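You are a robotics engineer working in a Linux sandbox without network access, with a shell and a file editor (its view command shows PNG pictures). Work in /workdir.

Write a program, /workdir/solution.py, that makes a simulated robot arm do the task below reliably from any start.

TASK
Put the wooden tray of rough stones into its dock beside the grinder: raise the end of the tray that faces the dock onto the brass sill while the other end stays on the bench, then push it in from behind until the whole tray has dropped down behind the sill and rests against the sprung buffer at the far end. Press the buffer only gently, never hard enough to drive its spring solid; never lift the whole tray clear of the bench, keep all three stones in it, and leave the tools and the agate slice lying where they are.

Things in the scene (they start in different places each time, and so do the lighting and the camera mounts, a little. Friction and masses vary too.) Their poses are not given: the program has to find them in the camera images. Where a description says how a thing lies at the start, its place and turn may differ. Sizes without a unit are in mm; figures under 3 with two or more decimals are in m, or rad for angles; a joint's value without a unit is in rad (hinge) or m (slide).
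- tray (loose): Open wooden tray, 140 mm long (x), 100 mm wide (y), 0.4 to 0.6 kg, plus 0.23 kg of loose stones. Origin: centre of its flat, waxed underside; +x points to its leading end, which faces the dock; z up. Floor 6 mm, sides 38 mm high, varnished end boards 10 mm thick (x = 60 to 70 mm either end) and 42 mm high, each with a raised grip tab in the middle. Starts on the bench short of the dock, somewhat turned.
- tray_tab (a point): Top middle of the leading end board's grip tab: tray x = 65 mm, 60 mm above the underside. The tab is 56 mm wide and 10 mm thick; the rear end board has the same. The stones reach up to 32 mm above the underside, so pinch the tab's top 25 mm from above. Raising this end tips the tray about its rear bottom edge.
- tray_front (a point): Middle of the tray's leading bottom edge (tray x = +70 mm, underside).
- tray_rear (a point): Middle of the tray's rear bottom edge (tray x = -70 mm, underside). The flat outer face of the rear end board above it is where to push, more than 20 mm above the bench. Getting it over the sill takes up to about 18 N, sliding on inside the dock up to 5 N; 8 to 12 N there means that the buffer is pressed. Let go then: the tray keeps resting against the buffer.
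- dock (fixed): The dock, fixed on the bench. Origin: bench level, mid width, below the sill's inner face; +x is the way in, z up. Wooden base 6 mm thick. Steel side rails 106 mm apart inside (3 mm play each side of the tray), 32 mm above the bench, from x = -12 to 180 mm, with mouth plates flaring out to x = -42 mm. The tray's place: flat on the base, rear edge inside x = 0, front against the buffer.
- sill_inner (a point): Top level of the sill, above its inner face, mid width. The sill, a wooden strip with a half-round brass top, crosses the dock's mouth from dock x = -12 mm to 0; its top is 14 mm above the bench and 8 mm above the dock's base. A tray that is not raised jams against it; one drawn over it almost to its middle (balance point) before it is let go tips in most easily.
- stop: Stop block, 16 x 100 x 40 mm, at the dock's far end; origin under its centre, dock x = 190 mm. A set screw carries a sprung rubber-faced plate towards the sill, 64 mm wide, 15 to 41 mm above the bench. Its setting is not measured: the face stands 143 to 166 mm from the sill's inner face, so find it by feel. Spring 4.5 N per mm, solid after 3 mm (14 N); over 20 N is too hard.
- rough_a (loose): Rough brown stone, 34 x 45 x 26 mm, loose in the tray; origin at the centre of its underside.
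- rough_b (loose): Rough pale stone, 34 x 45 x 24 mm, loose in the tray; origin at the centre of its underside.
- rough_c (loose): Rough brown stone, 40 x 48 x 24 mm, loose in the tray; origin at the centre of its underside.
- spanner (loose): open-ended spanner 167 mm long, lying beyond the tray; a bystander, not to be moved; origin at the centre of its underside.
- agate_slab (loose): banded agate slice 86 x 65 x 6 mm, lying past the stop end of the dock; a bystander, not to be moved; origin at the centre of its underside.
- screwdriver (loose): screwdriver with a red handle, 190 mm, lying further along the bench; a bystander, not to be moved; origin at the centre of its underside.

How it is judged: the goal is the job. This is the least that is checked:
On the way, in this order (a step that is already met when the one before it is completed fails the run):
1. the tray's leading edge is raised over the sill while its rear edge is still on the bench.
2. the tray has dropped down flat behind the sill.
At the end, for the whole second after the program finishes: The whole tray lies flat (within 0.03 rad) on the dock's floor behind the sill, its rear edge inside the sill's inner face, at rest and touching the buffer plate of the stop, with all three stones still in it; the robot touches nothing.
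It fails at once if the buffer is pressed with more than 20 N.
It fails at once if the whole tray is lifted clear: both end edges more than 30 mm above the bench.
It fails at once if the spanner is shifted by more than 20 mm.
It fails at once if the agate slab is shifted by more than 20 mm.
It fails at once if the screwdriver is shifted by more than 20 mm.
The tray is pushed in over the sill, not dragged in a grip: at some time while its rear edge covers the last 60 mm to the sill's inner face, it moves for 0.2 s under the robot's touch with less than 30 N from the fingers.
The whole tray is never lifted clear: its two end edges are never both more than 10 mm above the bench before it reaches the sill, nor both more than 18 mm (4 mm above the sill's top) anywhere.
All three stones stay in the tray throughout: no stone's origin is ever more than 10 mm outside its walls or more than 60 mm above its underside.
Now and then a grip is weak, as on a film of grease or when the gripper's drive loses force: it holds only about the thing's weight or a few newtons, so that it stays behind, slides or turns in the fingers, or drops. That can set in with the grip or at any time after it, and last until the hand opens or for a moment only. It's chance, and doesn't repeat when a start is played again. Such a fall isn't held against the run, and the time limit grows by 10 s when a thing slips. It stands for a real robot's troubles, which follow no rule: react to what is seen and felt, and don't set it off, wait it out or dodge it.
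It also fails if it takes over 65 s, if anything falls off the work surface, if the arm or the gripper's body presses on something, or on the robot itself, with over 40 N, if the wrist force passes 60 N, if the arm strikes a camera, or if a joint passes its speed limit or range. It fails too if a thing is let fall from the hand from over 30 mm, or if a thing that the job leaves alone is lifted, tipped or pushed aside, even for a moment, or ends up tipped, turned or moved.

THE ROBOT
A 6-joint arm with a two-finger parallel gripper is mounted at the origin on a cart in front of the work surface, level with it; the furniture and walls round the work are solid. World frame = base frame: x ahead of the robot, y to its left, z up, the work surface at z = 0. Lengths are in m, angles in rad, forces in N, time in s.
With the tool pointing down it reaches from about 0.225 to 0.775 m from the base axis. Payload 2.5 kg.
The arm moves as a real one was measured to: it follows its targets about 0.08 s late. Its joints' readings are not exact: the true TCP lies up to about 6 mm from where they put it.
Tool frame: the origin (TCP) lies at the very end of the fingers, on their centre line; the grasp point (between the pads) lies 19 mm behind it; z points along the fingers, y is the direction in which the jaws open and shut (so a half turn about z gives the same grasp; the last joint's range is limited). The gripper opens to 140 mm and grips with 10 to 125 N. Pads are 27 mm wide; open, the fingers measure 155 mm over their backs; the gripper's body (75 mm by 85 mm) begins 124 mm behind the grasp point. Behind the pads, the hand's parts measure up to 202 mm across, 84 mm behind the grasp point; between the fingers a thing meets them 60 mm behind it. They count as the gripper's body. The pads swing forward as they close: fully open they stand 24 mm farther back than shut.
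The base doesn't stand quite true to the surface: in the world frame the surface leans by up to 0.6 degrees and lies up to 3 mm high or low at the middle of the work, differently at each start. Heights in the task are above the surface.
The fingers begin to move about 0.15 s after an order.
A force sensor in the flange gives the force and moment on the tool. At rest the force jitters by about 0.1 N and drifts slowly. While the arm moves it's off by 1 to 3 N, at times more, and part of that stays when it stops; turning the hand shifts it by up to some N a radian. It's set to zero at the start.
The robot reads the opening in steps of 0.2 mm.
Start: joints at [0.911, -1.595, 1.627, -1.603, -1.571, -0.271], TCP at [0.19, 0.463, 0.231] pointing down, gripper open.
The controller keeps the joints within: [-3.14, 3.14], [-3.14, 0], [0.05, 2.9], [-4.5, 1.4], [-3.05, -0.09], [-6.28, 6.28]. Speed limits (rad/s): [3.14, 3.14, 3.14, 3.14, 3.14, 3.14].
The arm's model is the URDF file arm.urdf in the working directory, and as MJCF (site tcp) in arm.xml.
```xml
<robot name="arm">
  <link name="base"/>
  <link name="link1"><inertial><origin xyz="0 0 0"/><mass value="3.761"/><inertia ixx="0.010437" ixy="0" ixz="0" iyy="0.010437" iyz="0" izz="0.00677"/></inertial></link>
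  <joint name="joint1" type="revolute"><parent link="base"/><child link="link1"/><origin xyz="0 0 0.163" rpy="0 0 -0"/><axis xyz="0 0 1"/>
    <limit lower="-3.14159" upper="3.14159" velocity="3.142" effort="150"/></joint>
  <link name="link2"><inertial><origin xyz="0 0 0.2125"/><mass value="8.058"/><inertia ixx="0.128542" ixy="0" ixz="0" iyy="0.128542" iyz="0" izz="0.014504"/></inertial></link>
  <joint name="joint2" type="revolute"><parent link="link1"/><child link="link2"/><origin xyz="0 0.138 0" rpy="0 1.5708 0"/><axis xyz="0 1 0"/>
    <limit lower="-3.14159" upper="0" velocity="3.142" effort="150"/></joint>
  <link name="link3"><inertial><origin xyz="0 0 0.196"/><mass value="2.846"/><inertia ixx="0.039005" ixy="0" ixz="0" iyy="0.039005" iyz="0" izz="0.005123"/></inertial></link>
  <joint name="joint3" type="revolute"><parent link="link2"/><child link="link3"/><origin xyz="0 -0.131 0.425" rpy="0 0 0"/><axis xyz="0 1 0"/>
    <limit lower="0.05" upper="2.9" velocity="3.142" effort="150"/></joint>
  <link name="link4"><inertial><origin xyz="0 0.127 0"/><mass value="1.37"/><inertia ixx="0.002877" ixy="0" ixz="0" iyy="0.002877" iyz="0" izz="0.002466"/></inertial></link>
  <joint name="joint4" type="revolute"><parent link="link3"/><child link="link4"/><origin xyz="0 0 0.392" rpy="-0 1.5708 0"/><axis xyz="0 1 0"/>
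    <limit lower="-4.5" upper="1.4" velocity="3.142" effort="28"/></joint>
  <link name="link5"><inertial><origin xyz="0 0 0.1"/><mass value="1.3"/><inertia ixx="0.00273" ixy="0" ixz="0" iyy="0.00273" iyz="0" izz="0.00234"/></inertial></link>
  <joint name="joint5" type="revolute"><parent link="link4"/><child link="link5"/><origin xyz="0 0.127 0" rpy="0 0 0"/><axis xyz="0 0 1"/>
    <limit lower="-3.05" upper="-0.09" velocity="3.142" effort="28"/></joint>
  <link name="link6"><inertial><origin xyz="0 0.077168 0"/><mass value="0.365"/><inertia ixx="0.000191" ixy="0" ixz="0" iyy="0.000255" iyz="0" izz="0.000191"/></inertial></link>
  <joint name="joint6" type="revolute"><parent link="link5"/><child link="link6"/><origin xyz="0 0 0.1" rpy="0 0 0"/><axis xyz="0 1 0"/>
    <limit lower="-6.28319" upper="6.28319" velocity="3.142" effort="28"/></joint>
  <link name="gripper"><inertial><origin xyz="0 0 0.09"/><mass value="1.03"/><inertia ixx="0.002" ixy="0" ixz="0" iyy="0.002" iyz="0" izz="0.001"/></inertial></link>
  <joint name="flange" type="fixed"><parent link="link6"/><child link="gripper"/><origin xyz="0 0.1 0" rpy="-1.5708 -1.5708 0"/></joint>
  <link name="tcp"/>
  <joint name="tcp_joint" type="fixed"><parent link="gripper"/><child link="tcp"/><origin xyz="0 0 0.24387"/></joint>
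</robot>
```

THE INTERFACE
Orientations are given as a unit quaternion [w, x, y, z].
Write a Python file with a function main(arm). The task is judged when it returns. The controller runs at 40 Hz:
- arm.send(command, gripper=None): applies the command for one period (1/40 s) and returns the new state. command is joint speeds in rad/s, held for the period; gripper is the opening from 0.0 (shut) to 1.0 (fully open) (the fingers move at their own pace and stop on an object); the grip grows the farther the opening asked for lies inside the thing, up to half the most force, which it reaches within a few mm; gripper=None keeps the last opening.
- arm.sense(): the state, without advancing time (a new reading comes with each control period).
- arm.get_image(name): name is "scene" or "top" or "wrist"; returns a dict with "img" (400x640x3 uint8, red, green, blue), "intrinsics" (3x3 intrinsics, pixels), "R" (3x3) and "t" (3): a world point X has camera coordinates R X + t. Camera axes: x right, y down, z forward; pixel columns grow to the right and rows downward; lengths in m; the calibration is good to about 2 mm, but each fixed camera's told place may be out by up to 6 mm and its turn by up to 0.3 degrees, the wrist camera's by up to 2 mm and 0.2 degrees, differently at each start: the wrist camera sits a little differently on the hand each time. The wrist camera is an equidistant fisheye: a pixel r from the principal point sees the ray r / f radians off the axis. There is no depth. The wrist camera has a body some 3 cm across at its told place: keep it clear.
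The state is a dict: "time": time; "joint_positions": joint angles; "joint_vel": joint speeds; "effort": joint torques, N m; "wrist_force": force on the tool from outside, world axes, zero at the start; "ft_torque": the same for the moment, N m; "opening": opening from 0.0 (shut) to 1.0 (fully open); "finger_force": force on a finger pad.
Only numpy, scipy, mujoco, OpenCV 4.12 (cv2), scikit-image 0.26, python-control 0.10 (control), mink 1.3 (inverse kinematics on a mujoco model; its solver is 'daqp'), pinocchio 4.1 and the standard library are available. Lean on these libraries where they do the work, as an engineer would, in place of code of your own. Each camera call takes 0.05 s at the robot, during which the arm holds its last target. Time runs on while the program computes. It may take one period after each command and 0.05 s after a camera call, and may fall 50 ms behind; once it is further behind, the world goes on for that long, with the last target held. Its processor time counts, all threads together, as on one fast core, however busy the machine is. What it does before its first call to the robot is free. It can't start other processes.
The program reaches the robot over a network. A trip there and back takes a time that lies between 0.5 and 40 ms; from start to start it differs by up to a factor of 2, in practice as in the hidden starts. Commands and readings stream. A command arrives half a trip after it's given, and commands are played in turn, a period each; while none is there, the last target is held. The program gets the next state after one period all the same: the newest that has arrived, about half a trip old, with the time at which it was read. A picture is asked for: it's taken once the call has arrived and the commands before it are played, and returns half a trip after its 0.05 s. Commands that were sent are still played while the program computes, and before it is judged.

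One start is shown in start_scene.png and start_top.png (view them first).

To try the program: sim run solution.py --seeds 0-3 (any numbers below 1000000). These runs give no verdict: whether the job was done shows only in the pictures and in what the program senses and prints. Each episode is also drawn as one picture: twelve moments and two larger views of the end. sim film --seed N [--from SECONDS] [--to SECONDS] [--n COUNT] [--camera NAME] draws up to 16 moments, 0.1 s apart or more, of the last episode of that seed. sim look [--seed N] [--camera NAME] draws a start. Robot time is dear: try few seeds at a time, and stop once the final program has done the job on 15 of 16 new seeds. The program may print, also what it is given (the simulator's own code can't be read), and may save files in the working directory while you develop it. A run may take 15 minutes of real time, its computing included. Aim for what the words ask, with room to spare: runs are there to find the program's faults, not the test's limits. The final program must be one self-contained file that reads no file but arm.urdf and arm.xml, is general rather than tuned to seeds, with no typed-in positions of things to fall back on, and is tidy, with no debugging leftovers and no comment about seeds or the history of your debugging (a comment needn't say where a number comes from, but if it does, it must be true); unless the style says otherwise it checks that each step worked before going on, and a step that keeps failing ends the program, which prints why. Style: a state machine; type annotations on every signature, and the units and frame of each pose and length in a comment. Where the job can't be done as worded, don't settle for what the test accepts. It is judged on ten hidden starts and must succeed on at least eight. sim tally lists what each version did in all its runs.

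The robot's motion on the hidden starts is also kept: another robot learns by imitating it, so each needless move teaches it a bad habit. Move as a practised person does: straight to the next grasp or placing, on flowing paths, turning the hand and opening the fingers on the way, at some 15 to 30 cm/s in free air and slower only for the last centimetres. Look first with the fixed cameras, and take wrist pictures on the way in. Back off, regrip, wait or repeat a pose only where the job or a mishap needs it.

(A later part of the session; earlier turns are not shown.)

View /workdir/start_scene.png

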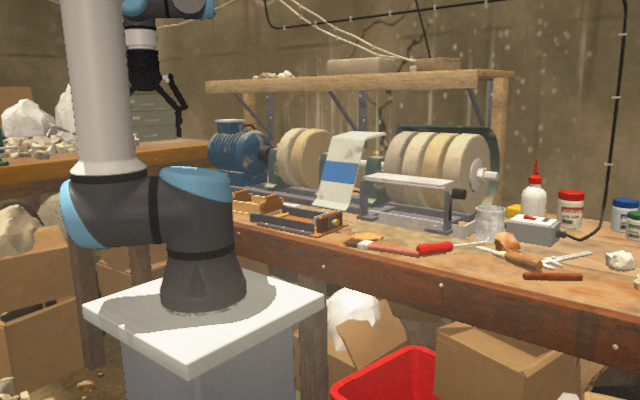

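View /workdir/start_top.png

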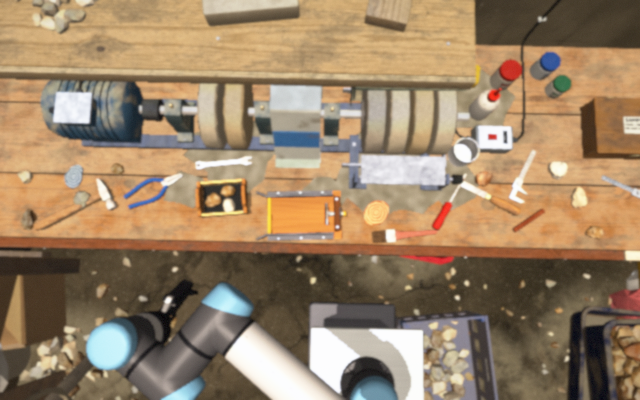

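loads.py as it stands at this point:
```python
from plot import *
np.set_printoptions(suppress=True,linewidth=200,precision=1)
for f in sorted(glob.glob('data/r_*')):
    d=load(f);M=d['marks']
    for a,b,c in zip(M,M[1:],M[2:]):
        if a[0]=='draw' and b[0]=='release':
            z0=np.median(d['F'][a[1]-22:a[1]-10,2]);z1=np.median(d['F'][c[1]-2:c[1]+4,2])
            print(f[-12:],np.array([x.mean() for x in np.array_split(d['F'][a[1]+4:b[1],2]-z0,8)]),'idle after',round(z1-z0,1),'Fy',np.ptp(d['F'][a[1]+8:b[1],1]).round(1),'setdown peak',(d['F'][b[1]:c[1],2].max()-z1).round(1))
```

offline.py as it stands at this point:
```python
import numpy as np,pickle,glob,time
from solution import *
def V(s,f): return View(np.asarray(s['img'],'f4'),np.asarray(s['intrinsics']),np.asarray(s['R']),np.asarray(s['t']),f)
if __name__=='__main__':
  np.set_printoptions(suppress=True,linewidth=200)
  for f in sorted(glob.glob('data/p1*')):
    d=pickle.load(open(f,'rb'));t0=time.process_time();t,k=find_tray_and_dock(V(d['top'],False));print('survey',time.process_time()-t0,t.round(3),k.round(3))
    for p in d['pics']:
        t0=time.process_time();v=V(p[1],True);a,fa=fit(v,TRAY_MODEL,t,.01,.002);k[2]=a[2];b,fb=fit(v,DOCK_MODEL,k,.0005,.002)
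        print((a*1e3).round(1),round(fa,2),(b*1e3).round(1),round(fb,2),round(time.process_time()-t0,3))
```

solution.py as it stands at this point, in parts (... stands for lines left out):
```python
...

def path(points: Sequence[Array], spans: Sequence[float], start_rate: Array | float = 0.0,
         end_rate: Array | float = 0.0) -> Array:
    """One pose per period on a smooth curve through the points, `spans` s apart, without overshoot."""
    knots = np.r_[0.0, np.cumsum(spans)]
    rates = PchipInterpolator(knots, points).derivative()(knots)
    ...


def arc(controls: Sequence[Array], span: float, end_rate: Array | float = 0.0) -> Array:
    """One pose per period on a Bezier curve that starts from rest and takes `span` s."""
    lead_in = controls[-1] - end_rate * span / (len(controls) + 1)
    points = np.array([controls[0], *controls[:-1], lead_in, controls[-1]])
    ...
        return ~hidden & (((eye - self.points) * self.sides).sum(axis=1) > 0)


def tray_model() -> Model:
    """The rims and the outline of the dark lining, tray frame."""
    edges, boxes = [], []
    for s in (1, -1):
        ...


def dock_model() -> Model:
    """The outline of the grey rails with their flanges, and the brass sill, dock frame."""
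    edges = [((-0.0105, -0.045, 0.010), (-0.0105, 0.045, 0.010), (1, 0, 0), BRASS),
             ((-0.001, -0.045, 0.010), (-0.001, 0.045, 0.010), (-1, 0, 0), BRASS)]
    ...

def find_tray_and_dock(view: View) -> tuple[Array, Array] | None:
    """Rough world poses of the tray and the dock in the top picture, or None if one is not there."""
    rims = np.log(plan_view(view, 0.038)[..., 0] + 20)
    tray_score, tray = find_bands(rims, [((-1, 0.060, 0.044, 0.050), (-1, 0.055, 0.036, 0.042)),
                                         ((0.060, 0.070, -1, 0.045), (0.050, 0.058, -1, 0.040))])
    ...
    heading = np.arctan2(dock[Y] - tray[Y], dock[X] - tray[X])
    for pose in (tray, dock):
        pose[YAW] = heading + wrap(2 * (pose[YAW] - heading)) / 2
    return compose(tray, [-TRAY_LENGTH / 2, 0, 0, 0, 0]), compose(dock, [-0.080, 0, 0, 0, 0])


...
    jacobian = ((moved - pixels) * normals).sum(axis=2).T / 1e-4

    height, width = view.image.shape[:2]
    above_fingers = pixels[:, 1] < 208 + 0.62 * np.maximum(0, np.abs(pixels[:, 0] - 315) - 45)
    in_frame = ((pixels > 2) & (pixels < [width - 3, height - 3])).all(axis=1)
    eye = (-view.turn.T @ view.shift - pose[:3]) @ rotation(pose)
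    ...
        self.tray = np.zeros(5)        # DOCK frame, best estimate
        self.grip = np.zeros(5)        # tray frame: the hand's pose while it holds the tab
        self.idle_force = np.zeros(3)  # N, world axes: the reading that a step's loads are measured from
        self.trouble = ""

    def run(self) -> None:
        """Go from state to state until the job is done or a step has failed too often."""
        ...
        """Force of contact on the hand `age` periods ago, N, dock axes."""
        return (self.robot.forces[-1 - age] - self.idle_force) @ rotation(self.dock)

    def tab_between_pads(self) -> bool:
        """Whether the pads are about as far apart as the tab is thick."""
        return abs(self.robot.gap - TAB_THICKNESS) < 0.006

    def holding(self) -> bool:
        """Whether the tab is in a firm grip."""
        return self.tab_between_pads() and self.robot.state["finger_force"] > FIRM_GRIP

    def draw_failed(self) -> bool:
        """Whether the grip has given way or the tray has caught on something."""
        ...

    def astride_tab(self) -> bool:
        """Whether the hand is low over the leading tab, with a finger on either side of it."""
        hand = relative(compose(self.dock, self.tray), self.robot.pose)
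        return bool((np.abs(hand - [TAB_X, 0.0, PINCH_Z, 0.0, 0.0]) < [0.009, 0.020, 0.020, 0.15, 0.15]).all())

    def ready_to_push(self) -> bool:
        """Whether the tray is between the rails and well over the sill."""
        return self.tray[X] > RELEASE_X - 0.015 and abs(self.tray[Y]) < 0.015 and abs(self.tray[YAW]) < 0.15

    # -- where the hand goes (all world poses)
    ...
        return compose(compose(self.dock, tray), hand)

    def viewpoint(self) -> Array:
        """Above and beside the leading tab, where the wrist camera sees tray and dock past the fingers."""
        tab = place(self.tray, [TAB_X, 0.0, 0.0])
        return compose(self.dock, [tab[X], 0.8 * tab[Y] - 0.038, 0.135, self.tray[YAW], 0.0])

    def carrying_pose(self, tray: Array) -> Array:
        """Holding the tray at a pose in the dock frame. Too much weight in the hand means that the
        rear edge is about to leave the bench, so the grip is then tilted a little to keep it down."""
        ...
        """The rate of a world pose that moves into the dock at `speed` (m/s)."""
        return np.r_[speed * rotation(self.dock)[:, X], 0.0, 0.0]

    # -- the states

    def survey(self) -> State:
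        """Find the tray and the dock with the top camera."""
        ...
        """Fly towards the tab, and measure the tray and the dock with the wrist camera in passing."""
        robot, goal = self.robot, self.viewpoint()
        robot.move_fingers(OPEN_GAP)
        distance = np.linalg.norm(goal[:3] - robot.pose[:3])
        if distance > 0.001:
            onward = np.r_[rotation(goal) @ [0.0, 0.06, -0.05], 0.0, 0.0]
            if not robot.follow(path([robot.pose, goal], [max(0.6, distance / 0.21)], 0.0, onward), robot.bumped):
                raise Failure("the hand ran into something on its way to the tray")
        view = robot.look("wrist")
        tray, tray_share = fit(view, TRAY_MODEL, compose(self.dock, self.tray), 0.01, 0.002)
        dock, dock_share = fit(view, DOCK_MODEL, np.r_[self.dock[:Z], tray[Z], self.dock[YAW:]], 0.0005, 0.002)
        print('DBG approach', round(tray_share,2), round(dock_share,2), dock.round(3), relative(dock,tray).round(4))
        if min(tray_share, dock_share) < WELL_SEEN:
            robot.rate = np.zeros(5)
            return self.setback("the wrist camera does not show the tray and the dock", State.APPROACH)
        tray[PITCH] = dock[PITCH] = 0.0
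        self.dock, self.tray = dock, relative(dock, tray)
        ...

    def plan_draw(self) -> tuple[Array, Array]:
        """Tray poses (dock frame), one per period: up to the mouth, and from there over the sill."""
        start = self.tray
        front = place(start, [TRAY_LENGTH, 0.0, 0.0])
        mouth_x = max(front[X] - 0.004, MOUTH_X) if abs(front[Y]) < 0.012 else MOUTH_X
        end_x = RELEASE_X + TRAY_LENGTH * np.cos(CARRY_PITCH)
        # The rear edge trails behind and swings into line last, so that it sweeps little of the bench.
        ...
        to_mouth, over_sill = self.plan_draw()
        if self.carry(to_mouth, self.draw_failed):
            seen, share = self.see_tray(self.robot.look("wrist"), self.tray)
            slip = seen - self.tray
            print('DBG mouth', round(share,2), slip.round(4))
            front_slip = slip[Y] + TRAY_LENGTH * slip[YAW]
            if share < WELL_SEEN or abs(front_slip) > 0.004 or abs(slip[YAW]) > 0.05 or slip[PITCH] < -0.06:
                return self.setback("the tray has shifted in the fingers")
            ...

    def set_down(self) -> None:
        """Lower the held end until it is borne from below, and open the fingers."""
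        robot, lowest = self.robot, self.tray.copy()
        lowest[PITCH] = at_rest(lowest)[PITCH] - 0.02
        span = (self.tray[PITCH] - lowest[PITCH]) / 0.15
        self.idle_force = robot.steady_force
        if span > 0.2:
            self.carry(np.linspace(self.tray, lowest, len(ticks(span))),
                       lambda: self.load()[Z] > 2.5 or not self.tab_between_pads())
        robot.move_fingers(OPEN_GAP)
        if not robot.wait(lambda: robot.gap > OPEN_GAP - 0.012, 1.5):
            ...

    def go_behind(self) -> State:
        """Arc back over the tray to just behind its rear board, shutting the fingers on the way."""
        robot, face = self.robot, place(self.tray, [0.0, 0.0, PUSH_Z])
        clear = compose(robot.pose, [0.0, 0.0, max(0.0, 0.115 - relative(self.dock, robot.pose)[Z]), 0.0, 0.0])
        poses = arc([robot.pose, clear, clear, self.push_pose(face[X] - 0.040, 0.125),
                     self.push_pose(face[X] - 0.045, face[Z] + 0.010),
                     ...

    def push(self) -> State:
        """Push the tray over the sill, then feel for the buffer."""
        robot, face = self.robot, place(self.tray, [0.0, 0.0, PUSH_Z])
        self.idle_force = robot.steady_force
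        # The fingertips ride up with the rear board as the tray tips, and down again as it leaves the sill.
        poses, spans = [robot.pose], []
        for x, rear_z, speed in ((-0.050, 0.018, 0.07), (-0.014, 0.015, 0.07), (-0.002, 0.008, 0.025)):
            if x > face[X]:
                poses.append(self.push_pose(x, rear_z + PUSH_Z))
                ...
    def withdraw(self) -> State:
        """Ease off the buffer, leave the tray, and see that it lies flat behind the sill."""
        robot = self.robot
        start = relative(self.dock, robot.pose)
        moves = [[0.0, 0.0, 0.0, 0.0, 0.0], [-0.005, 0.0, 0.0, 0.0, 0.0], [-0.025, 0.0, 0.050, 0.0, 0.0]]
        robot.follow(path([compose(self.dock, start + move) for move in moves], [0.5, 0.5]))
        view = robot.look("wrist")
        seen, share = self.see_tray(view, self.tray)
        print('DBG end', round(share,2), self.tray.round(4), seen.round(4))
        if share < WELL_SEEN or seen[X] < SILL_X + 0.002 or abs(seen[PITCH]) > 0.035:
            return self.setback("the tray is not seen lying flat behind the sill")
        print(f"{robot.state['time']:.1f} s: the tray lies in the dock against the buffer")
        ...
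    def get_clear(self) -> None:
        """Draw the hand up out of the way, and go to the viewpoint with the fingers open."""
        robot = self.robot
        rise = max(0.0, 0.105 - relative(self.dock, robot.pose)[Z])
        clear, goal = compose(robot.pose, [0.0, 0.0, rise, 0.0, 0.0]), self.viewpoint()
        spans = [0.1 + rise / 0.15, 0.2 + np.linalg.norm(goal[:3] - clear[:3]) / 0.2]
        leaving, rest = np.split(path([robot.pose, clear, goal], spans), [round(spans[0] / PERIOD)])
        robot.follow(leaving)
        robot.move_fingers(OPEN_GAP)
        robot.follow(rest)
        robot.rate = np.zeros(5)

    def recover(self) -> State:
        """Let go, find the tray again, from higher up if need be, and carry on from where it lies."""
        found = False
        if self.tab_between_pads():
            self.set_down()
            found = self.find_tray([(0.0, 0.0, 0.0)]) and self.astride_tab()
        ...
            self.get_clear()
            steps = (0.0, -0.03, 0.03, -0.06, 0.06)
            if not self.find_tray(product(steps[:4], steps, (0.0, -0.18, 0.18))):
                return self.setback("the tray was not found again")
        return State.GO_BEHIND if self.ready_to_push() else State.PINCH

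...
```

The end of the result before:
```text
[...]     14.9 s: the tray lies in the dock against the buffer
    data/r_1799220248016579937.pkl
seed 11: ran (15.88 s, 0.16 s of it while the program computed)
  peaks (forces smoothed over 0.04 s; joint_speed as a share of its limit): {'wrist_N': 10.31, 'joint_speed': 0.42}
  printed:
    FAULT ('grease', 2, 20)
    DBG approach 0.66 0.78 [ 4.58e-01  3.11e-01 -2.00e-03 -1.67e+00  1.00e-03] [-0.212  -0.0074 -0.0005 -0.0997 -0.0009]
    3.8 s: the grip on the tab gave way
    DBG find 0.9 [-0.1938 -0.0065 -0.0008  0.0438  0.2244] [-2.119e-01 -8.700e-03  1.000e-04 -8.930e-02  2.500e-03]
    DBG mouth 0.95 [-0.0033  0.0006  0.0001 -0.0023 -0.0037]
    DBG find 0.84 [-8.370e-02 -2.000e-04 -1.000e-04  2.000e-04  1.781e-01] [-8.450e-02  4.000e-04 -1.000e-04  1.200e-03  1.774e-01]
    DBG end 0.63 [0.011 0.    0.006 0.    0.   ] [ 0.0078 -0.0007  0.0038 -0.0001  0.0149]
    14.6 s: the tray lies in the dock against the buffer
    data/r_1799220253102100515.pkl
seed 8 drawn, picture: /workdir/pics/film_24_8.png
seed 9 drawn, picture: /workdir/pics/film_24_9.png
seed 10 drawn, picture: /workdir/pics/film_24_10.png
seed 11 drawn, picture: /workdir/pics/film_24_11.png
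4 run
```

```bash
cd /workdir; python plot.py data/r_1799220271811255191.pkl data/r_1799220279981977416.pkl; python loads.py; sim film --seed 9 --from 3 --to 17 --n 16 --camera wrist
```

View /workdir/pics/a.png

```text
16579937.pkl [ 0.1  0.2  0.  -0.  -2.1 -2.3 -2.  -2.1] idle after 0.2 Fy 1.3 setdown peak 8.8
02100515.pkl [-2.7 -3.2 -3.  -2.8 -3.3 -2.8 -2.8 -3. ] idle after 0.2 Fy 1.7 setdown peak 6.8
11255191.pkl [-2.3 -2.4 -3.  -3.1 -3.2 -3.2 -3.6 -3.6] idle after -0.2 Fy 2.5 setdown peak 5.3
81977416.pkl [-2.8 -2.5 -2.9 -3.2 -3.  -3.2 -3.3 -3.3] idle after 0.5 Fy 1.8 setdown peak 5.3
picture: /workdir/pics/part_0_9.png
```

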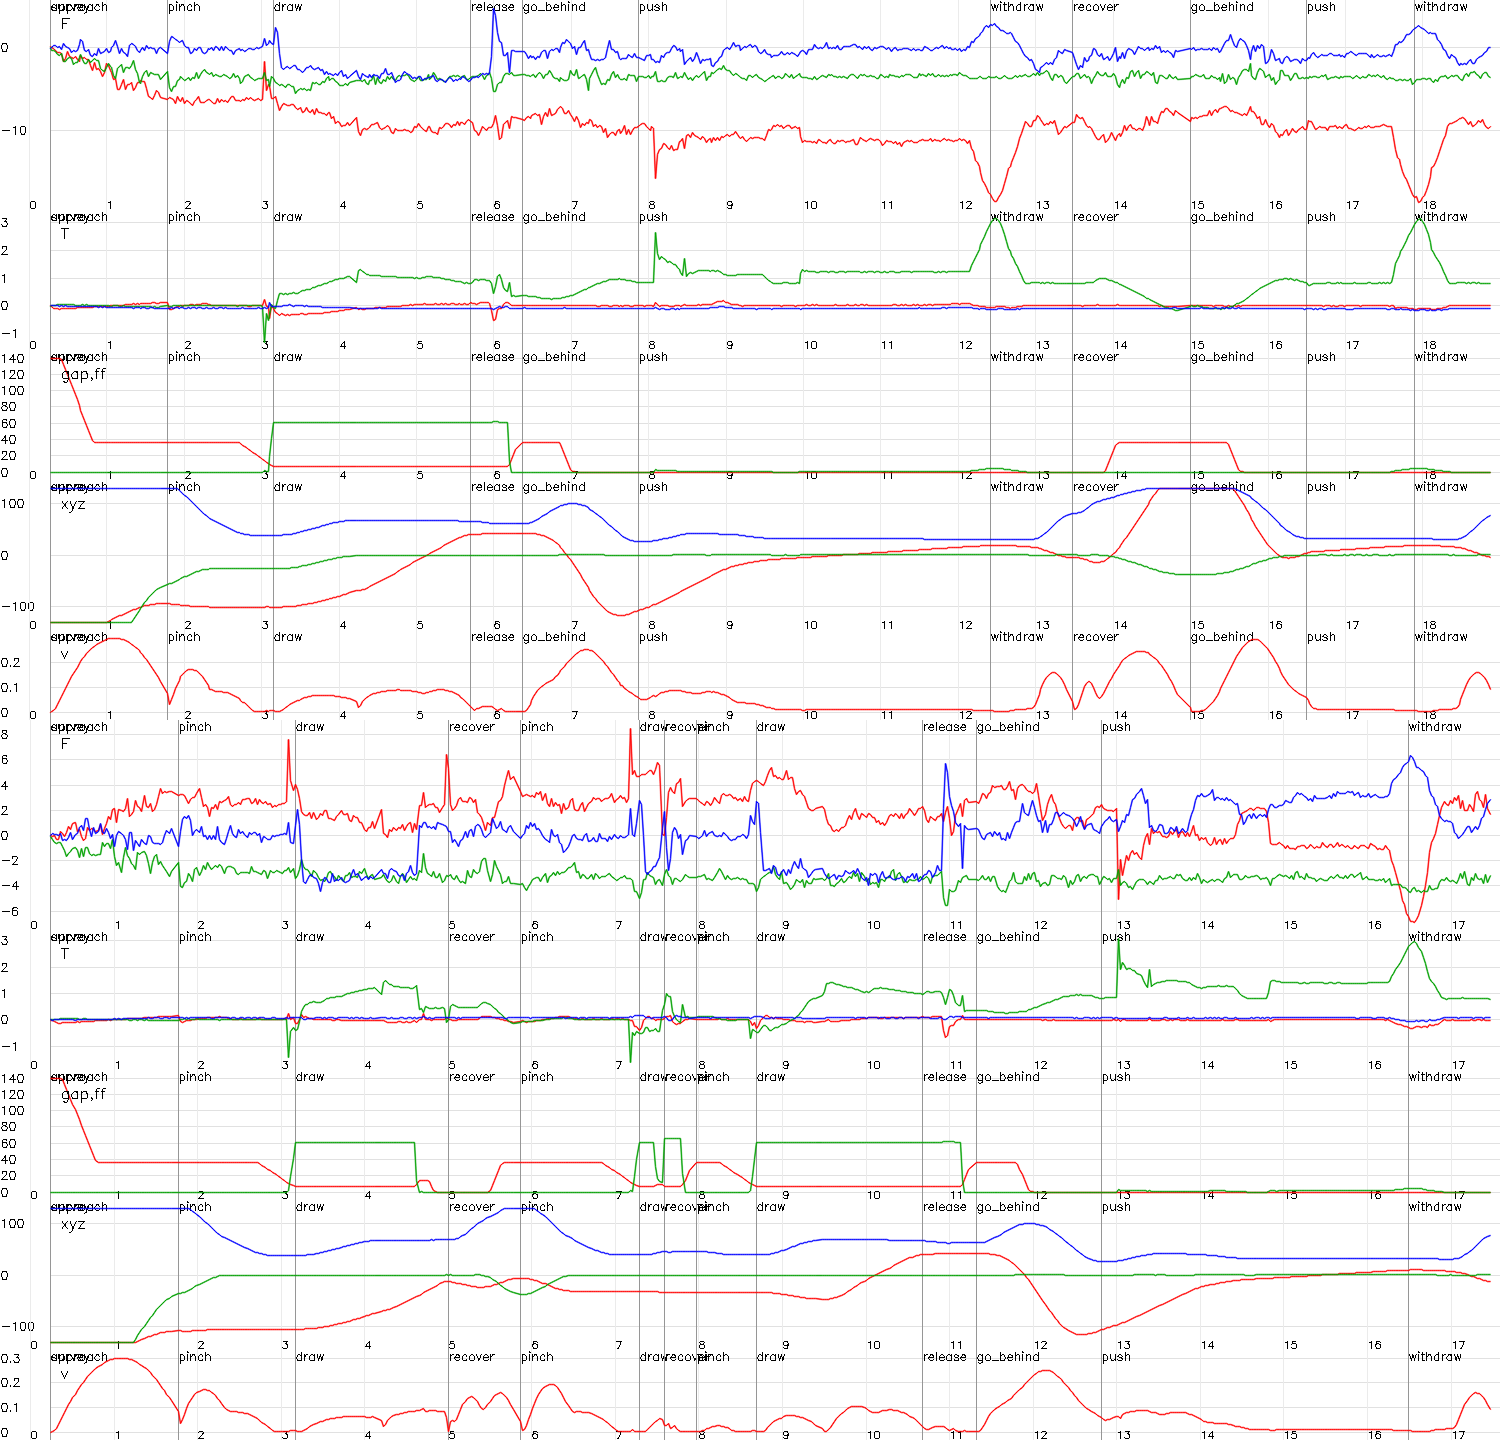

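```bash
cd /workdir; python - <<'E'
import re
s=open('solution.py').read()
def rep(a,b):
    global s
    assert s.count(a)==1,(s.count(a),a); s=s.replace(a,b)
s=re.sub(r" *print\('DBG.*\n","",s)
rep('''    def tab_between_pads(self) -> bool:
        """Whether the pads are about as far apart as the tab is thick."""
        return abs(self.robot.gap - TAB_THICKNESS) < 0.006

    def holding(self) -> bool:
        """Whether the tab is in a firm grip."""
        return self.tab_between_pads() and self.robot.state["finger_force"] > FIRM_GRIP
''','''    def fingers_shut(self) -> bool:
        """Whether the pads have met, with nothing between them."""
        return self.robot.gap < 0.004

    def holding(self) -> bool:
        """Whether the tab is in a firm grip."""
        return abs(self.robot.gap - TAB_THICKNESS) < 0.006 and self.robot.state["finger_force"] > FIRM_GRIP
''')
rep("or not self.tab_between_pads())","or self.fingers_shut())")
rep("        if self.tab_between_pads():","        if not self.fingers_shut():")
rep("RELEASE_X - 0.015 and","RELEASE_X - 0.011 and")
rep("abs(seen[PITCH]) > 0.035","abs(seen[PITCH]) > 0.04")
rep('''        self.trouble = ""
''','''        self.poor_views = 0            # pictures from the viewpoint in which a thing was not found
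        self.trouble = ""
''')
rep('''past the fingers."""
        tab = place(self.tray, [TAB_X, 0.0, 0.0])
        return compose(self.dock, [tab[X], 0.8 * tab[Y] - 0.038, 0.135, self.tray[YAW], 0.0])
''','''past the fingers.
        It moves up and aside after each poor view, which also moves the hand's shadow."""
        tab, away = place(self.tray, [TAB_X, 0.0, 0.0]), 0.02 * self.poor_views  # m, dock frame
        return compose(self.dock, [tab[X], 0.8 * tab[Y] - 0.038 - away, 0.135 + away, self.tray[YAW], 0.0])
''')
rep('''        distance = np.linalg.norm(goal[:3] - robot.pose[:3])
        if distance > 0.001:
            onward = np.r_[rotation(goal) @ [0.0, 0.06, -0.05], 0.0, 0.0]
            if not robot.follow(path([robot.pose, goal], [max(0.6, distance / 0.21)], 0.0, onward), robot.bumped):
                raise Failure("the hand ran into something on its way to the tray")
''','''        span = max(0.6, np.linalg.norm(goal[:3] - robot.pose[:3]) / 0.21)
        onward = np.r_[rotation(goal) @ [0.0, 0.06, -0.05], 0.0, 0.0]  # m/s, world frame: on towards the tab
        if not robot.follow(path([robot.pose, goal], [span], 0.0, onward), robot.bumped):
            raise Failure("the hand ran into something on its way to the tray")
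''')
rep('''            robot.rate = np.zeros(5)
            return self.setback("the wrist''','''            self.poor_views += 1
            return self.setback("the wrist''')
rep('''                return self.setback("the tray was not found again")''','''                self.poor_views += 1
                return self.setback("the tray was not found again")''')
rep('''        view = robot.look("wrist")
        seen, share = self.see_tray(view, self.tray)
''','''        seen, share = self.see_tray(robot.look("wrist"), self.tray)
''')
rep('''    above_fingers = pixels''','''    # The fingers fill a wedge at the bottom of the wrist picture, px.
    above_fingers = pixels''')
rep('''    return compose(tray, [-TRAY_LENGTH / 2''','''    # From the middles of the patterns back to the origins of the frames, m.
    return compose(tray, [-TRAY_LENGTH / 2''')
rep('''    rims = np.log(''','''    # The tray shows as bright rims round a dark lining, the dock as warm wood between grey rails.
    rims = np.log(''')
rep('''def tray_model() -> Model:
    """The rims and the outline of the dark lining, tray frame."""''','''def tray_model() -> Model:
    """The rims and the outline of the dark lining; m, tray frame."""''')
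rep("and the brass sill, dock frame.","and the bright part of the brass sill; m, dock frame.")
rep('''            slip = seen - self.tray
            front_slip = slip[Y] + TRAY_LENGTH * slip[YAW]
''','''            slip = seen - self.tray                         # dock frame
            front_slip = slip[Y] + TRAY_LENGTH * slip[YAW]  # m, of the leading edge across the dock
''')
rep('''        start = self.tray
        front = place(start, [TRAY_LENGTH, 0.0, 0.0])
''','''        start = self.tray
        front = place(start, [TRAY_LENGTH, 0.0, 0.0])  # m, dock frame, like all lengths here
''')
rep('''        robot, face = self.robot, place(self.tray, [0.0, 0.0, PUSH_Z])
        clear''','''        robot, face = self.robot, place(self.tray, [0.0, 0.0, PUSH_Z])  # m, dock frame: where to push
        clear''')
rep('''        robot, face = self.robot, place(self.tray, [0.0, 0.0, PUSH_Z])
        self.idle''','''        robot, face = self.robot, place(self.tray, [0.0, 0.0, PUSH_Z])  # m, dock frame: where to push
        self.idle''')
rep('''leaves the sill.
        poses, spans''','''leaves the sill.
        # Each mark is the rear edge's x and z (m, dock frame) and the speed (m/s) on the way there.
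        poses, spans''')
rep('''        start = relative(self.dock, robot.pose)
''','''        start = relative(self.dock, robot.pose)  # dock frame, like the moves from it
''')
rep('''        hand = relative(compose(self.dock, self.tray), self.robot.pose)
''','''        hand = relative(compose(self.dock, self.tray), self.robot.pose)  # tray frame
''')
rep('''        robot, lowest = self.robot, self.tray.copy()
''','''        robot, lowest = self.robot, self.tray.copy()  # dock frame
''')
rep('''        rise = max(0.0, 0.105 - relative(self.dock, robot.pose)[Z])
''','''        rise = max(0.0, 0.105 - relative(self.dock, robot.pose)[Z])  # m, hand frame: to above both tabs
''')
rep('''    """One pose per period on a smooth curve through the points, `spans` s apart, without overshoot."""''','''    """One pose per period on a smooth curve through poses of one frame, `spans` s apart (rates per s)."""''')
rep('''    """One pose per period on a Bezier curve that starts from rest and takes `span` s."""''','''    """One pose per period on a Bezier curve (poses of one frame) that starts from rest and takes `span` s."""''')
rep("    # -- the states\n","    # -- the states, and the moves they are made of\n")
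open('solution.py','w').write(s)
E
cat > margin.py <<'E'
from offline import *
import solution as S
orig=S.find_bands
def fb(f,c):
    b,p=orig(f,c);g=f.copy();i=int((p[0]-PLAN_X[0])/PLAN_CELL);j=int((p[1]-PLAN_Y[0])/PLAN_CELL)
    g[max(i-16,0):i+16,j-24:j+24]=np.median(f[i-16:i+16,j-24:j+24]);print(round(b,2),round(orig(g,c)[0],2),end=' | ');return b,p
S.find_bands=fb
for f in sorted(glob.glob('old/r_*')+glob.glob('data/r_*')):
    d=pickle.load(open(f,'rb'));t,k=find_tray_and_dock(V(d['pics'][0][2],False));m=d['marks'][2]
    T=m[2] if abs(m[2][0]-.5)<.2 else compose(m[3],m[2])
    print(((t-T)[[0,1,3]]*1e3).round(),((k-m[3])[[0,1,3]]*1e3).round())
E
python margin.py; awk 'length>120' solution.py; sed -n '/^class State/,$p' solution.py
```

```text
0.43 0.23 | 0.24 0.13 | [  3.   0. -36.] [-2.  3. 46.]
0.59 0.34 | 0.29 0.15 | [ -7.   1. -11.] [ -9. -16.  -6.]
0.46 0.34 | 0.28 0.19 | [-2. -8. 35.] [  3.  -6. -26.]
0.5 0.34 | 0.31 0.2 | [  5.   3. -27.] [  6.   3. -24.]
0.5 0.28 | 0.27 0.17 | [ 2. -1. 15.] [ 1. -9. 55.]
0.52 0.3 | 0.32 0.15 | [ -2.   3. -50.] [-8. 10. 36.]
0.54 0.37 | 0.28 0.18 | [ -4.   2. -14.] [  4.   2. -45.]
0.55 0.33 | 0.29 0.14 | [ -2.  -4. -23.] [  1. -16.  -3.]
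0.54 0.35 | 0.28 0.18 | [ 1.  1. 31.] [  9. -10.  -9.]
0.59 0.35 | 0.25 0.18 | [ -3.  -2. -31.] [ -2.   4. -30.]
0.52 0.34 | 0.28 0.17 | [-5.  2. 51.] [ -4. -12.  50.]
0.47 0.28 | 0.24 0.16 | [-1. -3. -9.] [ -3. -13.  30.]
class State(Enum):
    SURVEY = auto()
    APPROACH = auto()
    PINCH = auto()
    DRAW = auto()
    RELEASE = auto()
    GO_BEHIND = auto()
    PUSH = auto()
    WITHDRAW = auto()
    RECOVER = auto()
    DONE = auto()


class Docking:
    """The state machine. Each state's method does its step, checks it, and names the next state."""

    def __init__(self, robot: Robot) -> None:
        self.robot = robot
        self.dock = np.zeros(5)        # world frame, best estimate
        self.tray = np.zeros(5)        # DOCK frame, best estimate
        self.grip = np.zeros(5)        # tray frame: the hand's pose while it holds the tab
        self.idle_force = np.zeros(3)  # N, world axes: the reading that a step's loads are measured from
        self.poor_views = 0            # pictures from the viewpoint in which a thing was not found
        self.trouble = ""

    def run(self) -> None:
        """Go from state to state until the job is done or a step has failed too often."""
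        steps = {State.SURVEY: self.survey, State.APPROACH: self.approach, State.PINCH: self.pinch,
                 State.DRAW: self.draw, State.RELEASE: self.release, State.GO_BEHIND: self.go_behind,
                 State.PUSH: self.push, State.WITHDRAW: self.withdraw, State.RECOVER: self.recover}
        tries = dict.fromkeys(steps, 0)
        state = State.SURVEY
        while state is not State.DONE:
            tries[state] += 1
            if tries[state] > MAX_TRIES:
                raise Failure(f"{state.name} was tried {MAX_TRIES} times; last trouble: {self.trouble}")
            state = steps[state]()

    def setback(self, trouble: str, state: State = State.RECOVER) -> State:
        """Report a step that did not work and name the state that deals with it."""
        self.trouble = trouble
        print(f"{self.robot.state['time']:.1f} s: {trouble}")
        return state

    # -- what is felt and seen

    def load(self, age: int = 0) -> Array:
        """Force of contact on the hand `age` periods ago, N, dock axes."""
        return (self.robot.forces[-1 - age] - self.idle_force) @ rotation(self.dock)

    def fingers_shut(self) -> bool:
        """Whether the pads have met, with nothing between them."""
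        return self.robot.gap < 0.004

    def holding(self) -> bool:
        """Whether the tab is in a firm grip."""
        return abs(self.robot.gap - TAB_THICKNESS) < 0.006 and self.robot.state["finger_force"] > FIRM_GRIP

    def draw_failed(self) -> bool:
        """Whether the grip has given way or the tray has caught on something."""
        return not self.holding() or bool(np.linalg.norm(self.load()) > 16.0)

    def on_buffer(self) -> bool:
        """Whether the push is climbing as on a spring; friction sets in with one step and then stays."""
        now, before, earlier = (-self.load(age)[X] for age in (0, 3, 6))
        return now > MOST_FORCE or (now > BUFFER_FORCE and min(now - before, before - earlier) > 0.7)

    def see_tray(self, view: View, guess: Array) -> tuple[Array, float]:
        """The tray's pose in a wrist picture, near a guess (both dock frame), and how well it was seen."""
        tray, share = fit(view, TRAY_MODEL, compose(self.dock, guess), 0.002, 0.04)
        return relative(self.dock, tray), share

    def astride_tab(self) -> bool:
        """Whether the hand is low over the leading tab, with a finger on either side of it."""
        hand = relative(compose(self.dock, self.tray), self.robot.pose)  # tray frame
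        return bool((np.abs(hand - [TAB_X, 0.0, PINCH_Z, 0.0, 0.0]) < [0.009, 0.020, 0.020, 0.15, 0.15]).all())

    def ready_to_push(self) -> bool:
        """Whether the tray is between the rails and well over the sill."""
        return self.tray[X] > RELEASE_X - 0.011 and abs(self.tray[Y]) < 0.015 and abs(self.tray[YAW]) < 0.15

    # -- where the hand goes (all world poses)

    def on_tray(self, tray: Array, hand: Array | Sequence[float]) -> Array:
        """For a tray pose in the dock frame and a hand pose in the tray frame."""
        return compose(compose(self.dock, tray), hand)

    def viewpoint(self) -> Array:
        """Above and beside the leading tab, where the wrist camera sees tray and dock past the fingers.
        It moves up and aside after each poor view, which also moves the hand's shadow."""
        tab, away = place(self.tray, [TAB_X, 0.0, 0.0]), 0.02 * self.poor_views  # m, dock frame
        return compose(self.dock, [tab[X], 0.8 * tab[Y] - 0.038 - away, 0.135 + away, self.tray[YAW], 0.0])

    def carrying_pose(self, tray: Array) -> Array:
        """Holding the tray at a pose in the dock frame. Too much weight in the hand means that the
        rear edge is about to leave the bench, so the grip is then tilted a little to keep it down."""
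        if self.load()[Z] < -END_WEIGHT:
            self.grip[PITCH] = min(self.grip[PITCH] + 0.001, 0.03)
        return self.on_tray(tray, self.grip)

    def push_pose(self, face_x: float, height: float) -> Array:
        """Leaning back, with the front of the shut fingertips at dock x = face_x, z = height (m)."""
        return compose(self.dock, [face_x - FINGER_THICKNESS * np.cos(PUSH_LEAN), 0.0, height, 0.0, PUSH_LEAN])

    def inwards(self, speed: float) -> Array:
        """The rate of a world pose that moves into the dock at `speed` (m/s)."""
        return np.r_[speed * rotation(self.dock)[:, X], 0.0, 0.0]

    # -- the states, and the moves they are made of

    def survey(self) -> State:
        """Find the tray and the dock with the top camera."""
        poses = find_tray_and_dock(self.robot.look("top"))
        if poses is None:
            return self.setback("the top camera does not show both the tray and the dock", State.SURVEY)
        tray, self.dock = poses
        self.tray = relative(self.dock, tray)
        return State.APPROACH

    def approach(self) -> State:
        """Fly towards the tab, and measure the tray and the dock with the wrist camera in passing."""
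        robot, goal = self.robot, self.viewpoint()
        robot.move_fingers(OPEN_GAP)
        span = max(0.6, np.linalg.norm(goal[:3] - robot.pose[:3]) / 0.21)
        onward = np.r_[rotation(goal) @ [0.0, 0.06, -0.05], 0.0, 0.0]  # m/s, world frame: on towards the tab
        if not robot.follow(path([robot.pose, goal], [span], 0.0, onward), robot.bumped):
            raise Failure("the hand ran into something on its way to the tray")
        view = robot.look("wrist")
        tray, tray_share = fit(view, TRAY_MODEL, compose(self.dock, self.tray), 0.01, 0.002)
        dock, dock_share = fit(view, DOCK_MODEL, np.r_[self.dock[:Z], tray[Z], self.dock[YAW:]], 0.0005, 0.002)
        if min(tray_share, dock_share) < WELL_SEEN:
            self.poor_views += 1
            return self.setback("the wrist camera does not show the tray and the dock", State.APPROACH)
        tray[PITCH] = dock[PITCH] = 0.0
        self.dock, self.tray = dock, relative(dock, tray)
        return State.PINCH

    def pinch(self) -> State:
        """Come down over the leading tab and close the fingers on it."""
        robot = self.robot
        self.grip = np.array([TAB_X, 0.0, PINCH_Z, 0.0, 0.0])
        if self.astride_tab():
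            down = path([robot.pose, self.on_tray(self.tray, self.grip)], [0.4])
        else:
            above = self.on_tray(self.tray, [TAB_X, 0.0, TAB_TOP + 0.012, 0.0, 0.0])
            span = max(0.5, np.linalg.norm(above[:3] - robot.pose[:3]) / 0.14)
            down = path([robot.pose, above, self.on_tray(self.tray, self.grip)], [span, 0.55], robot.rate)
        if not robot.follow(down[:-10], robot.bumped):
            return self.setback("a finger met something on its way down to the tab")
        robot.move_fingers(0.0, PINCH_SPEED)
        if not robot.follow(down[-10:], robot.bumped):
            return self.setback("a finger met something beside the tab")
        self.idle_force = robot.steady_force
        if not robot.wait(self.holding, 1.0):
            return self.setback("the fingers did not get a firm hold of the tab")
        return State.DRAW

    def plan_draw(self) -> tuple[Array, Array]:
        """Tray poses (dock frame), one per period: up to the mouth, and from there over the sill."""
        start = self.tray
        front = place(start, [TRAY_LENGTH, 0.0, 0.0])  # m, dock frame, like all lengths here
        mouth_x = max(front[X] - 0.004, MOUTH_X) if abs(front[Y]) < 0.012 else MOUTH_X
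        end_x = RELEASE_X + TRAY_LENGTH * np.cos(CARRY_PITCH)
        # The rear edge trails behind and swings into line last, so that it sweeps little of the bench.
        most_trail = np.interp(mouth_x, [MOUTH_X, SQUARE_X], [0.10, 0.0])
        trail = np.clip(np.arctan2(-start[Y], mouth_x - start[X]), -most_trail, most_trail)
        # These are poses of the tray, but with the x and y of its leading edge.
        marks = [np.r_[front[:Z], start[Z:]], np.array([mouth_x, 0.0, start[Z], trail, CARRY_PITCH])]
        spans = [0.7 + np.linalg.norm(marks[1][:Z] - front[:Z]) / 0.16]
        if mouth_x < SQUARE_X - 0.015:
            marks.append(np.array([SQUARE_X, 0.0, start[Z], 0.0, CARRY_PITCH]))
            spans.append((SQUARE_X - mouth_x) / 0.08)
        marks.append(np.array([end_x, 0.0, start[Z], 0.0, CARRY_PITCH - 0.02]))
        spans.append(0.65)
        trays = path(marks, spans)
        for tray in trays:
            tray[:Z] -= TRAY_LENGTH * rotation(tray)[:Z, X]
        return tuple(np.split(trays, [round(spans[0] / PERIOD)]))

    def carry(self, trays: Array, stop: Callable[[], bool]) -> bool:
        """Take the held tray through poses in the dock frame; False if `stop` came true on the way."""
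        arrived = self.robot.follow((self.carrying_pose(tray) for tray in trays), stop)
        self.tray = compose(relative(self.dock, self.robot.pose), relative(self.grip, np.zeros(5)))
        return arrived

    def draw(self) -> State:
        """Raise the leading end, line it up with the mouth, and draw it over the sill."""
        to_mouth, over_sill = self.plan_draw()
        if self.carry(to_mouth, self.draw_failed):
            seen, share = self.see_tray(self.robot.look("wrist"), self.tray)
            slip = seen - self.tray                         # dock frame
            front_slip = slip[Y] + TRAY_LENGTH * slip[YAW]  # m, of the leading edge across the dock
            if share < WELL_SEEN or abs(front_slip) > 0.004 or abs(slip[YAW]) > 0.05 or slip[PITCH] < -0.06:
                return self.setback("the tray has shifted in the fingers")
            if self.carry(over_sill, self.draw_failed):
                return State.RELEASE
        return self.setback("the tray caught on something" if self.holding() else "the grip on the tab gave way")

    def set_down(self) -> None:
        """Lower the held end until it is borne from below, and open the fingers."""
        robot, lowest = self.robot, self.tray.copy()  # dock frame
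        lowest[PITCH] = at_rest(lowest)[PITCH] - 0.02
        span = (self.tray[PITCH] - lowest[PITCH]) / 0.15
        self.idle_force = robot.steady_force
        if span > 0.2:
            self.carry(np.linspace(self.tray, lowest, len(ticks(span))),
                       lambda: self.load()[Z] > 2.5 or self.fingers_shut())
        robot.move_fingers(OPEN_GAP)
        if not robot.wait(lambda: robot.gap > OPEN_GAP - 0.012, 1.5):
            raise Failure("the fingers do not open")

    def release(self) -> State:
        """Set the tray on the sill, and see that it stays there."""
        self.set_down()
        if not self.find_tray([(0.0, 0.0, 0.0)]):
            return self.setback("the tray is not where the hand left it")
        if not self.ready_to_push():
            return self.setback("the tray does not lie far enough over the sill")
        return State.GO_BEHIND

    def go_behind(self) -> State:
        """Arc back over the tray to just behind its rear board, shutting the fingers on the way."""
        robot, face = self.robot, place(self.tray, [0.0, 0.0, PUSH_Z])  # m, dock frame: where to push
        clear = compose(robot.pose, [0.0, 0.0, max(0.0, 0.115 - relative(self.dock, robot.pose)[Z]), 0.0, 0.0])
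        poses = arc([robot.pose, clear, clear, self.push_pose(face[X] - 0.040, 0.125),
                     self.push_pose(face[X] - 0.045, face[Z] + 0.010),
                     self.push_pose(face[X] - 0.008, face[Z] + 0.002)], 1.5, self.inwards(0.04))
        if robot.follow(poses[:14], robot.bumped):
            robot.move_fingers(0.0)
            if robot.follow(poses[14:], robot.bumped):
                return State.PUSH
        return self.setback("the hand met something on its way behind the tray")

    def push(self) -> State:
        """Push the tray over the sill, then feel for the buffer."""
        robot, face = self.robot, place(self.tray, [0.0, 0.0, PUSH_Z])  # m, dock frame: where to push
        self.idle_force = robot.steady_force
        # The fingertips ride up with the rear board as the tray tips, and down again as it leaves the sill.
        # Each mark is the rear edge's x and z (m, dock frame) and the speed (m/s) on the way there.
        poses, spans = [robot.pose], []
        for x, rear_z, speed in ((-0.050, 0.018, 0.07), (-0.014, 0.015, 0.07), (-0.002, 0.008, 0.025)):
            if x > face[X]:
                poses.append(self.push_pose(x, rear_z + PUSH_Z))
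                spans.append(np.linalg.norm(poses[-1][:Z] - poses[-2][:Z]) / speed)
        over = not spans or robot.follow(path(poses, spans, robot.rate, self.inwards(CREEP_SPEED)),
                                         lambda: self.load()[X] < -24.0)
        pressed = over and self.feel_for_buffer()
        face_x = relative(self.dock, robot.pose)[X] + FINGER_THICKNESS * np.cos(PUSH_LEAN)
        self.tray = at_rest(np.array([face_x, 0.0, 0.0, 0.0, 0.0]))
        if not pressed:
            return self.setback("the buffer was not felt" if over else "the tray jammed on its way over the sill")
        return State.WITHDRAW

    def feel_for_buffer(self) -> bool:
        """Creep on until the buffer is pressed, and stop without recoil so that it does not fling the tray back."""
        robot, end = self.robot, self.push_pose(LAST_REAR_X, DOCK_FLOOR + PUSH_Z)
        span = np.linalg.norm(end[:3] - robot.pose[:3]) / CREEP_SPEED
        for pose in np.linspace(robot.pose, end, len(ticks(span)) + 1)[1:]:
            robot.step(pose)
            if self.on_buffer():
                return True
        return False

    def withdraw(self) -> State:
        """Ease off the buffer, leave the tray, and see that it lies flat behind the sill."""
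        robot = self.robot
        start = relative(self.dock, robot.pose)  # dock frame, like the moves from it
        moves = [[0.0, 0.0, 0.0, 0.0, 0.0], [-0.005, 0.0, 0.0, 0.0, 0.0], [-0.025, 0.0, 0.050, 0.0, 0.0]]
        robot.follow(path([compose(self.dock, start + move) for move in moves], [0.5, 0.5]))
        seen, share = self.see_tray(robot.look("wrist"), self.tray)
        if share < WELL_SEEN or seen[X] < SILL_X + 0.002 or abs(seen[PITCH]) > 0.04:
            return self.setback("the tray is not seen lying flat behind the sill")
        print(f"{robot.state['time']:.1f} s: the tray lies in the dock against the buffer")
        return State.DONE

    def find_tray(self, offsets: Iterable[tuple[float, float, float]]) -> bool:
        """Look for the free tray at offsets (m, m, rad in the dock frame) from where it was last."""
        view, best, best_share = self.robot.look("wrist"), self.tray, 0.0
        for dx, dy, turn in sorted(offsets, key=lambda offset: np.linalg.norm(np.multiply(offset, [1, 1, 0.15]))):
            seen, share = self.see_tray(view, at_rest(self.tray + [dx, dy, 0.0, turn, 0.0]))
            if share > best_share:
                best, best_share = seen, share
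            if share > 0.75:
                break
        if best_share < WELL_SEEN:
            return False
        self.tray = at_rest(best)
        if self.tray[PITCH] > 0.0 and best[PITCH] < 0.05:  # it lies against the sill rather than on it
            self.tray[PITCH] = 0.0
        return True

    def get_clear(self) -> None:
        """Draw the hand up out of the way, and go to the viewpoint with the fingers open."""
        robot = self.robot
        rise = max(0.0, 0.105 - relative(self.dock, robot.pose)[Z])  # m, hand frame: to above both tabs
        clear, goal = compose(robot.pose, [0.0, 0.0, rise, 0.0, 0.0]), self.viewpoint()
        spans = [0.1 + rise / 0.15, 0.2 + np.linalg.norm(goal[:3] - clear[:3]) / 0.2]
        leaving, rest = np.split(path([robot.pose, clear, goal], spans), [round(spans[0] / PERIOD)])
        robot.follow(leaving)
        robot.move_fingers(OPEN_GAP)
        robot.follow(rest)
        robot.rate = np.zeros(5)

    def recover(self) -> State:
        """Let go, find the tray again, from higher up if need be, and carry on from where it lies."""
        found = False
        if not self.fingers_shut():
            self.set_down()
            found = self.find_tray([(0.0, 0.0, 0.0)]) and self.astride_tab()
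        if not found:
            self.get_clear()
            steps = (0.0, -0.03, 0.03, -0.06, 0.06)
            if not self.find_tray(product(steps[:4], steps, (0.0, -0.18, 0.18))):
                self.poor_views += 1
                return self.setback("the tray was not found again")
        return State.GO_BEHIND if self.ready_to_push() else State.PINCH


def main(arm: Any) -> None:
    """Do the job, or print why it could not be done."""
    try:
        Docking(Robot(arm)).run()
    except Failure as failure:
        print(f"gave up: {failure}")
```

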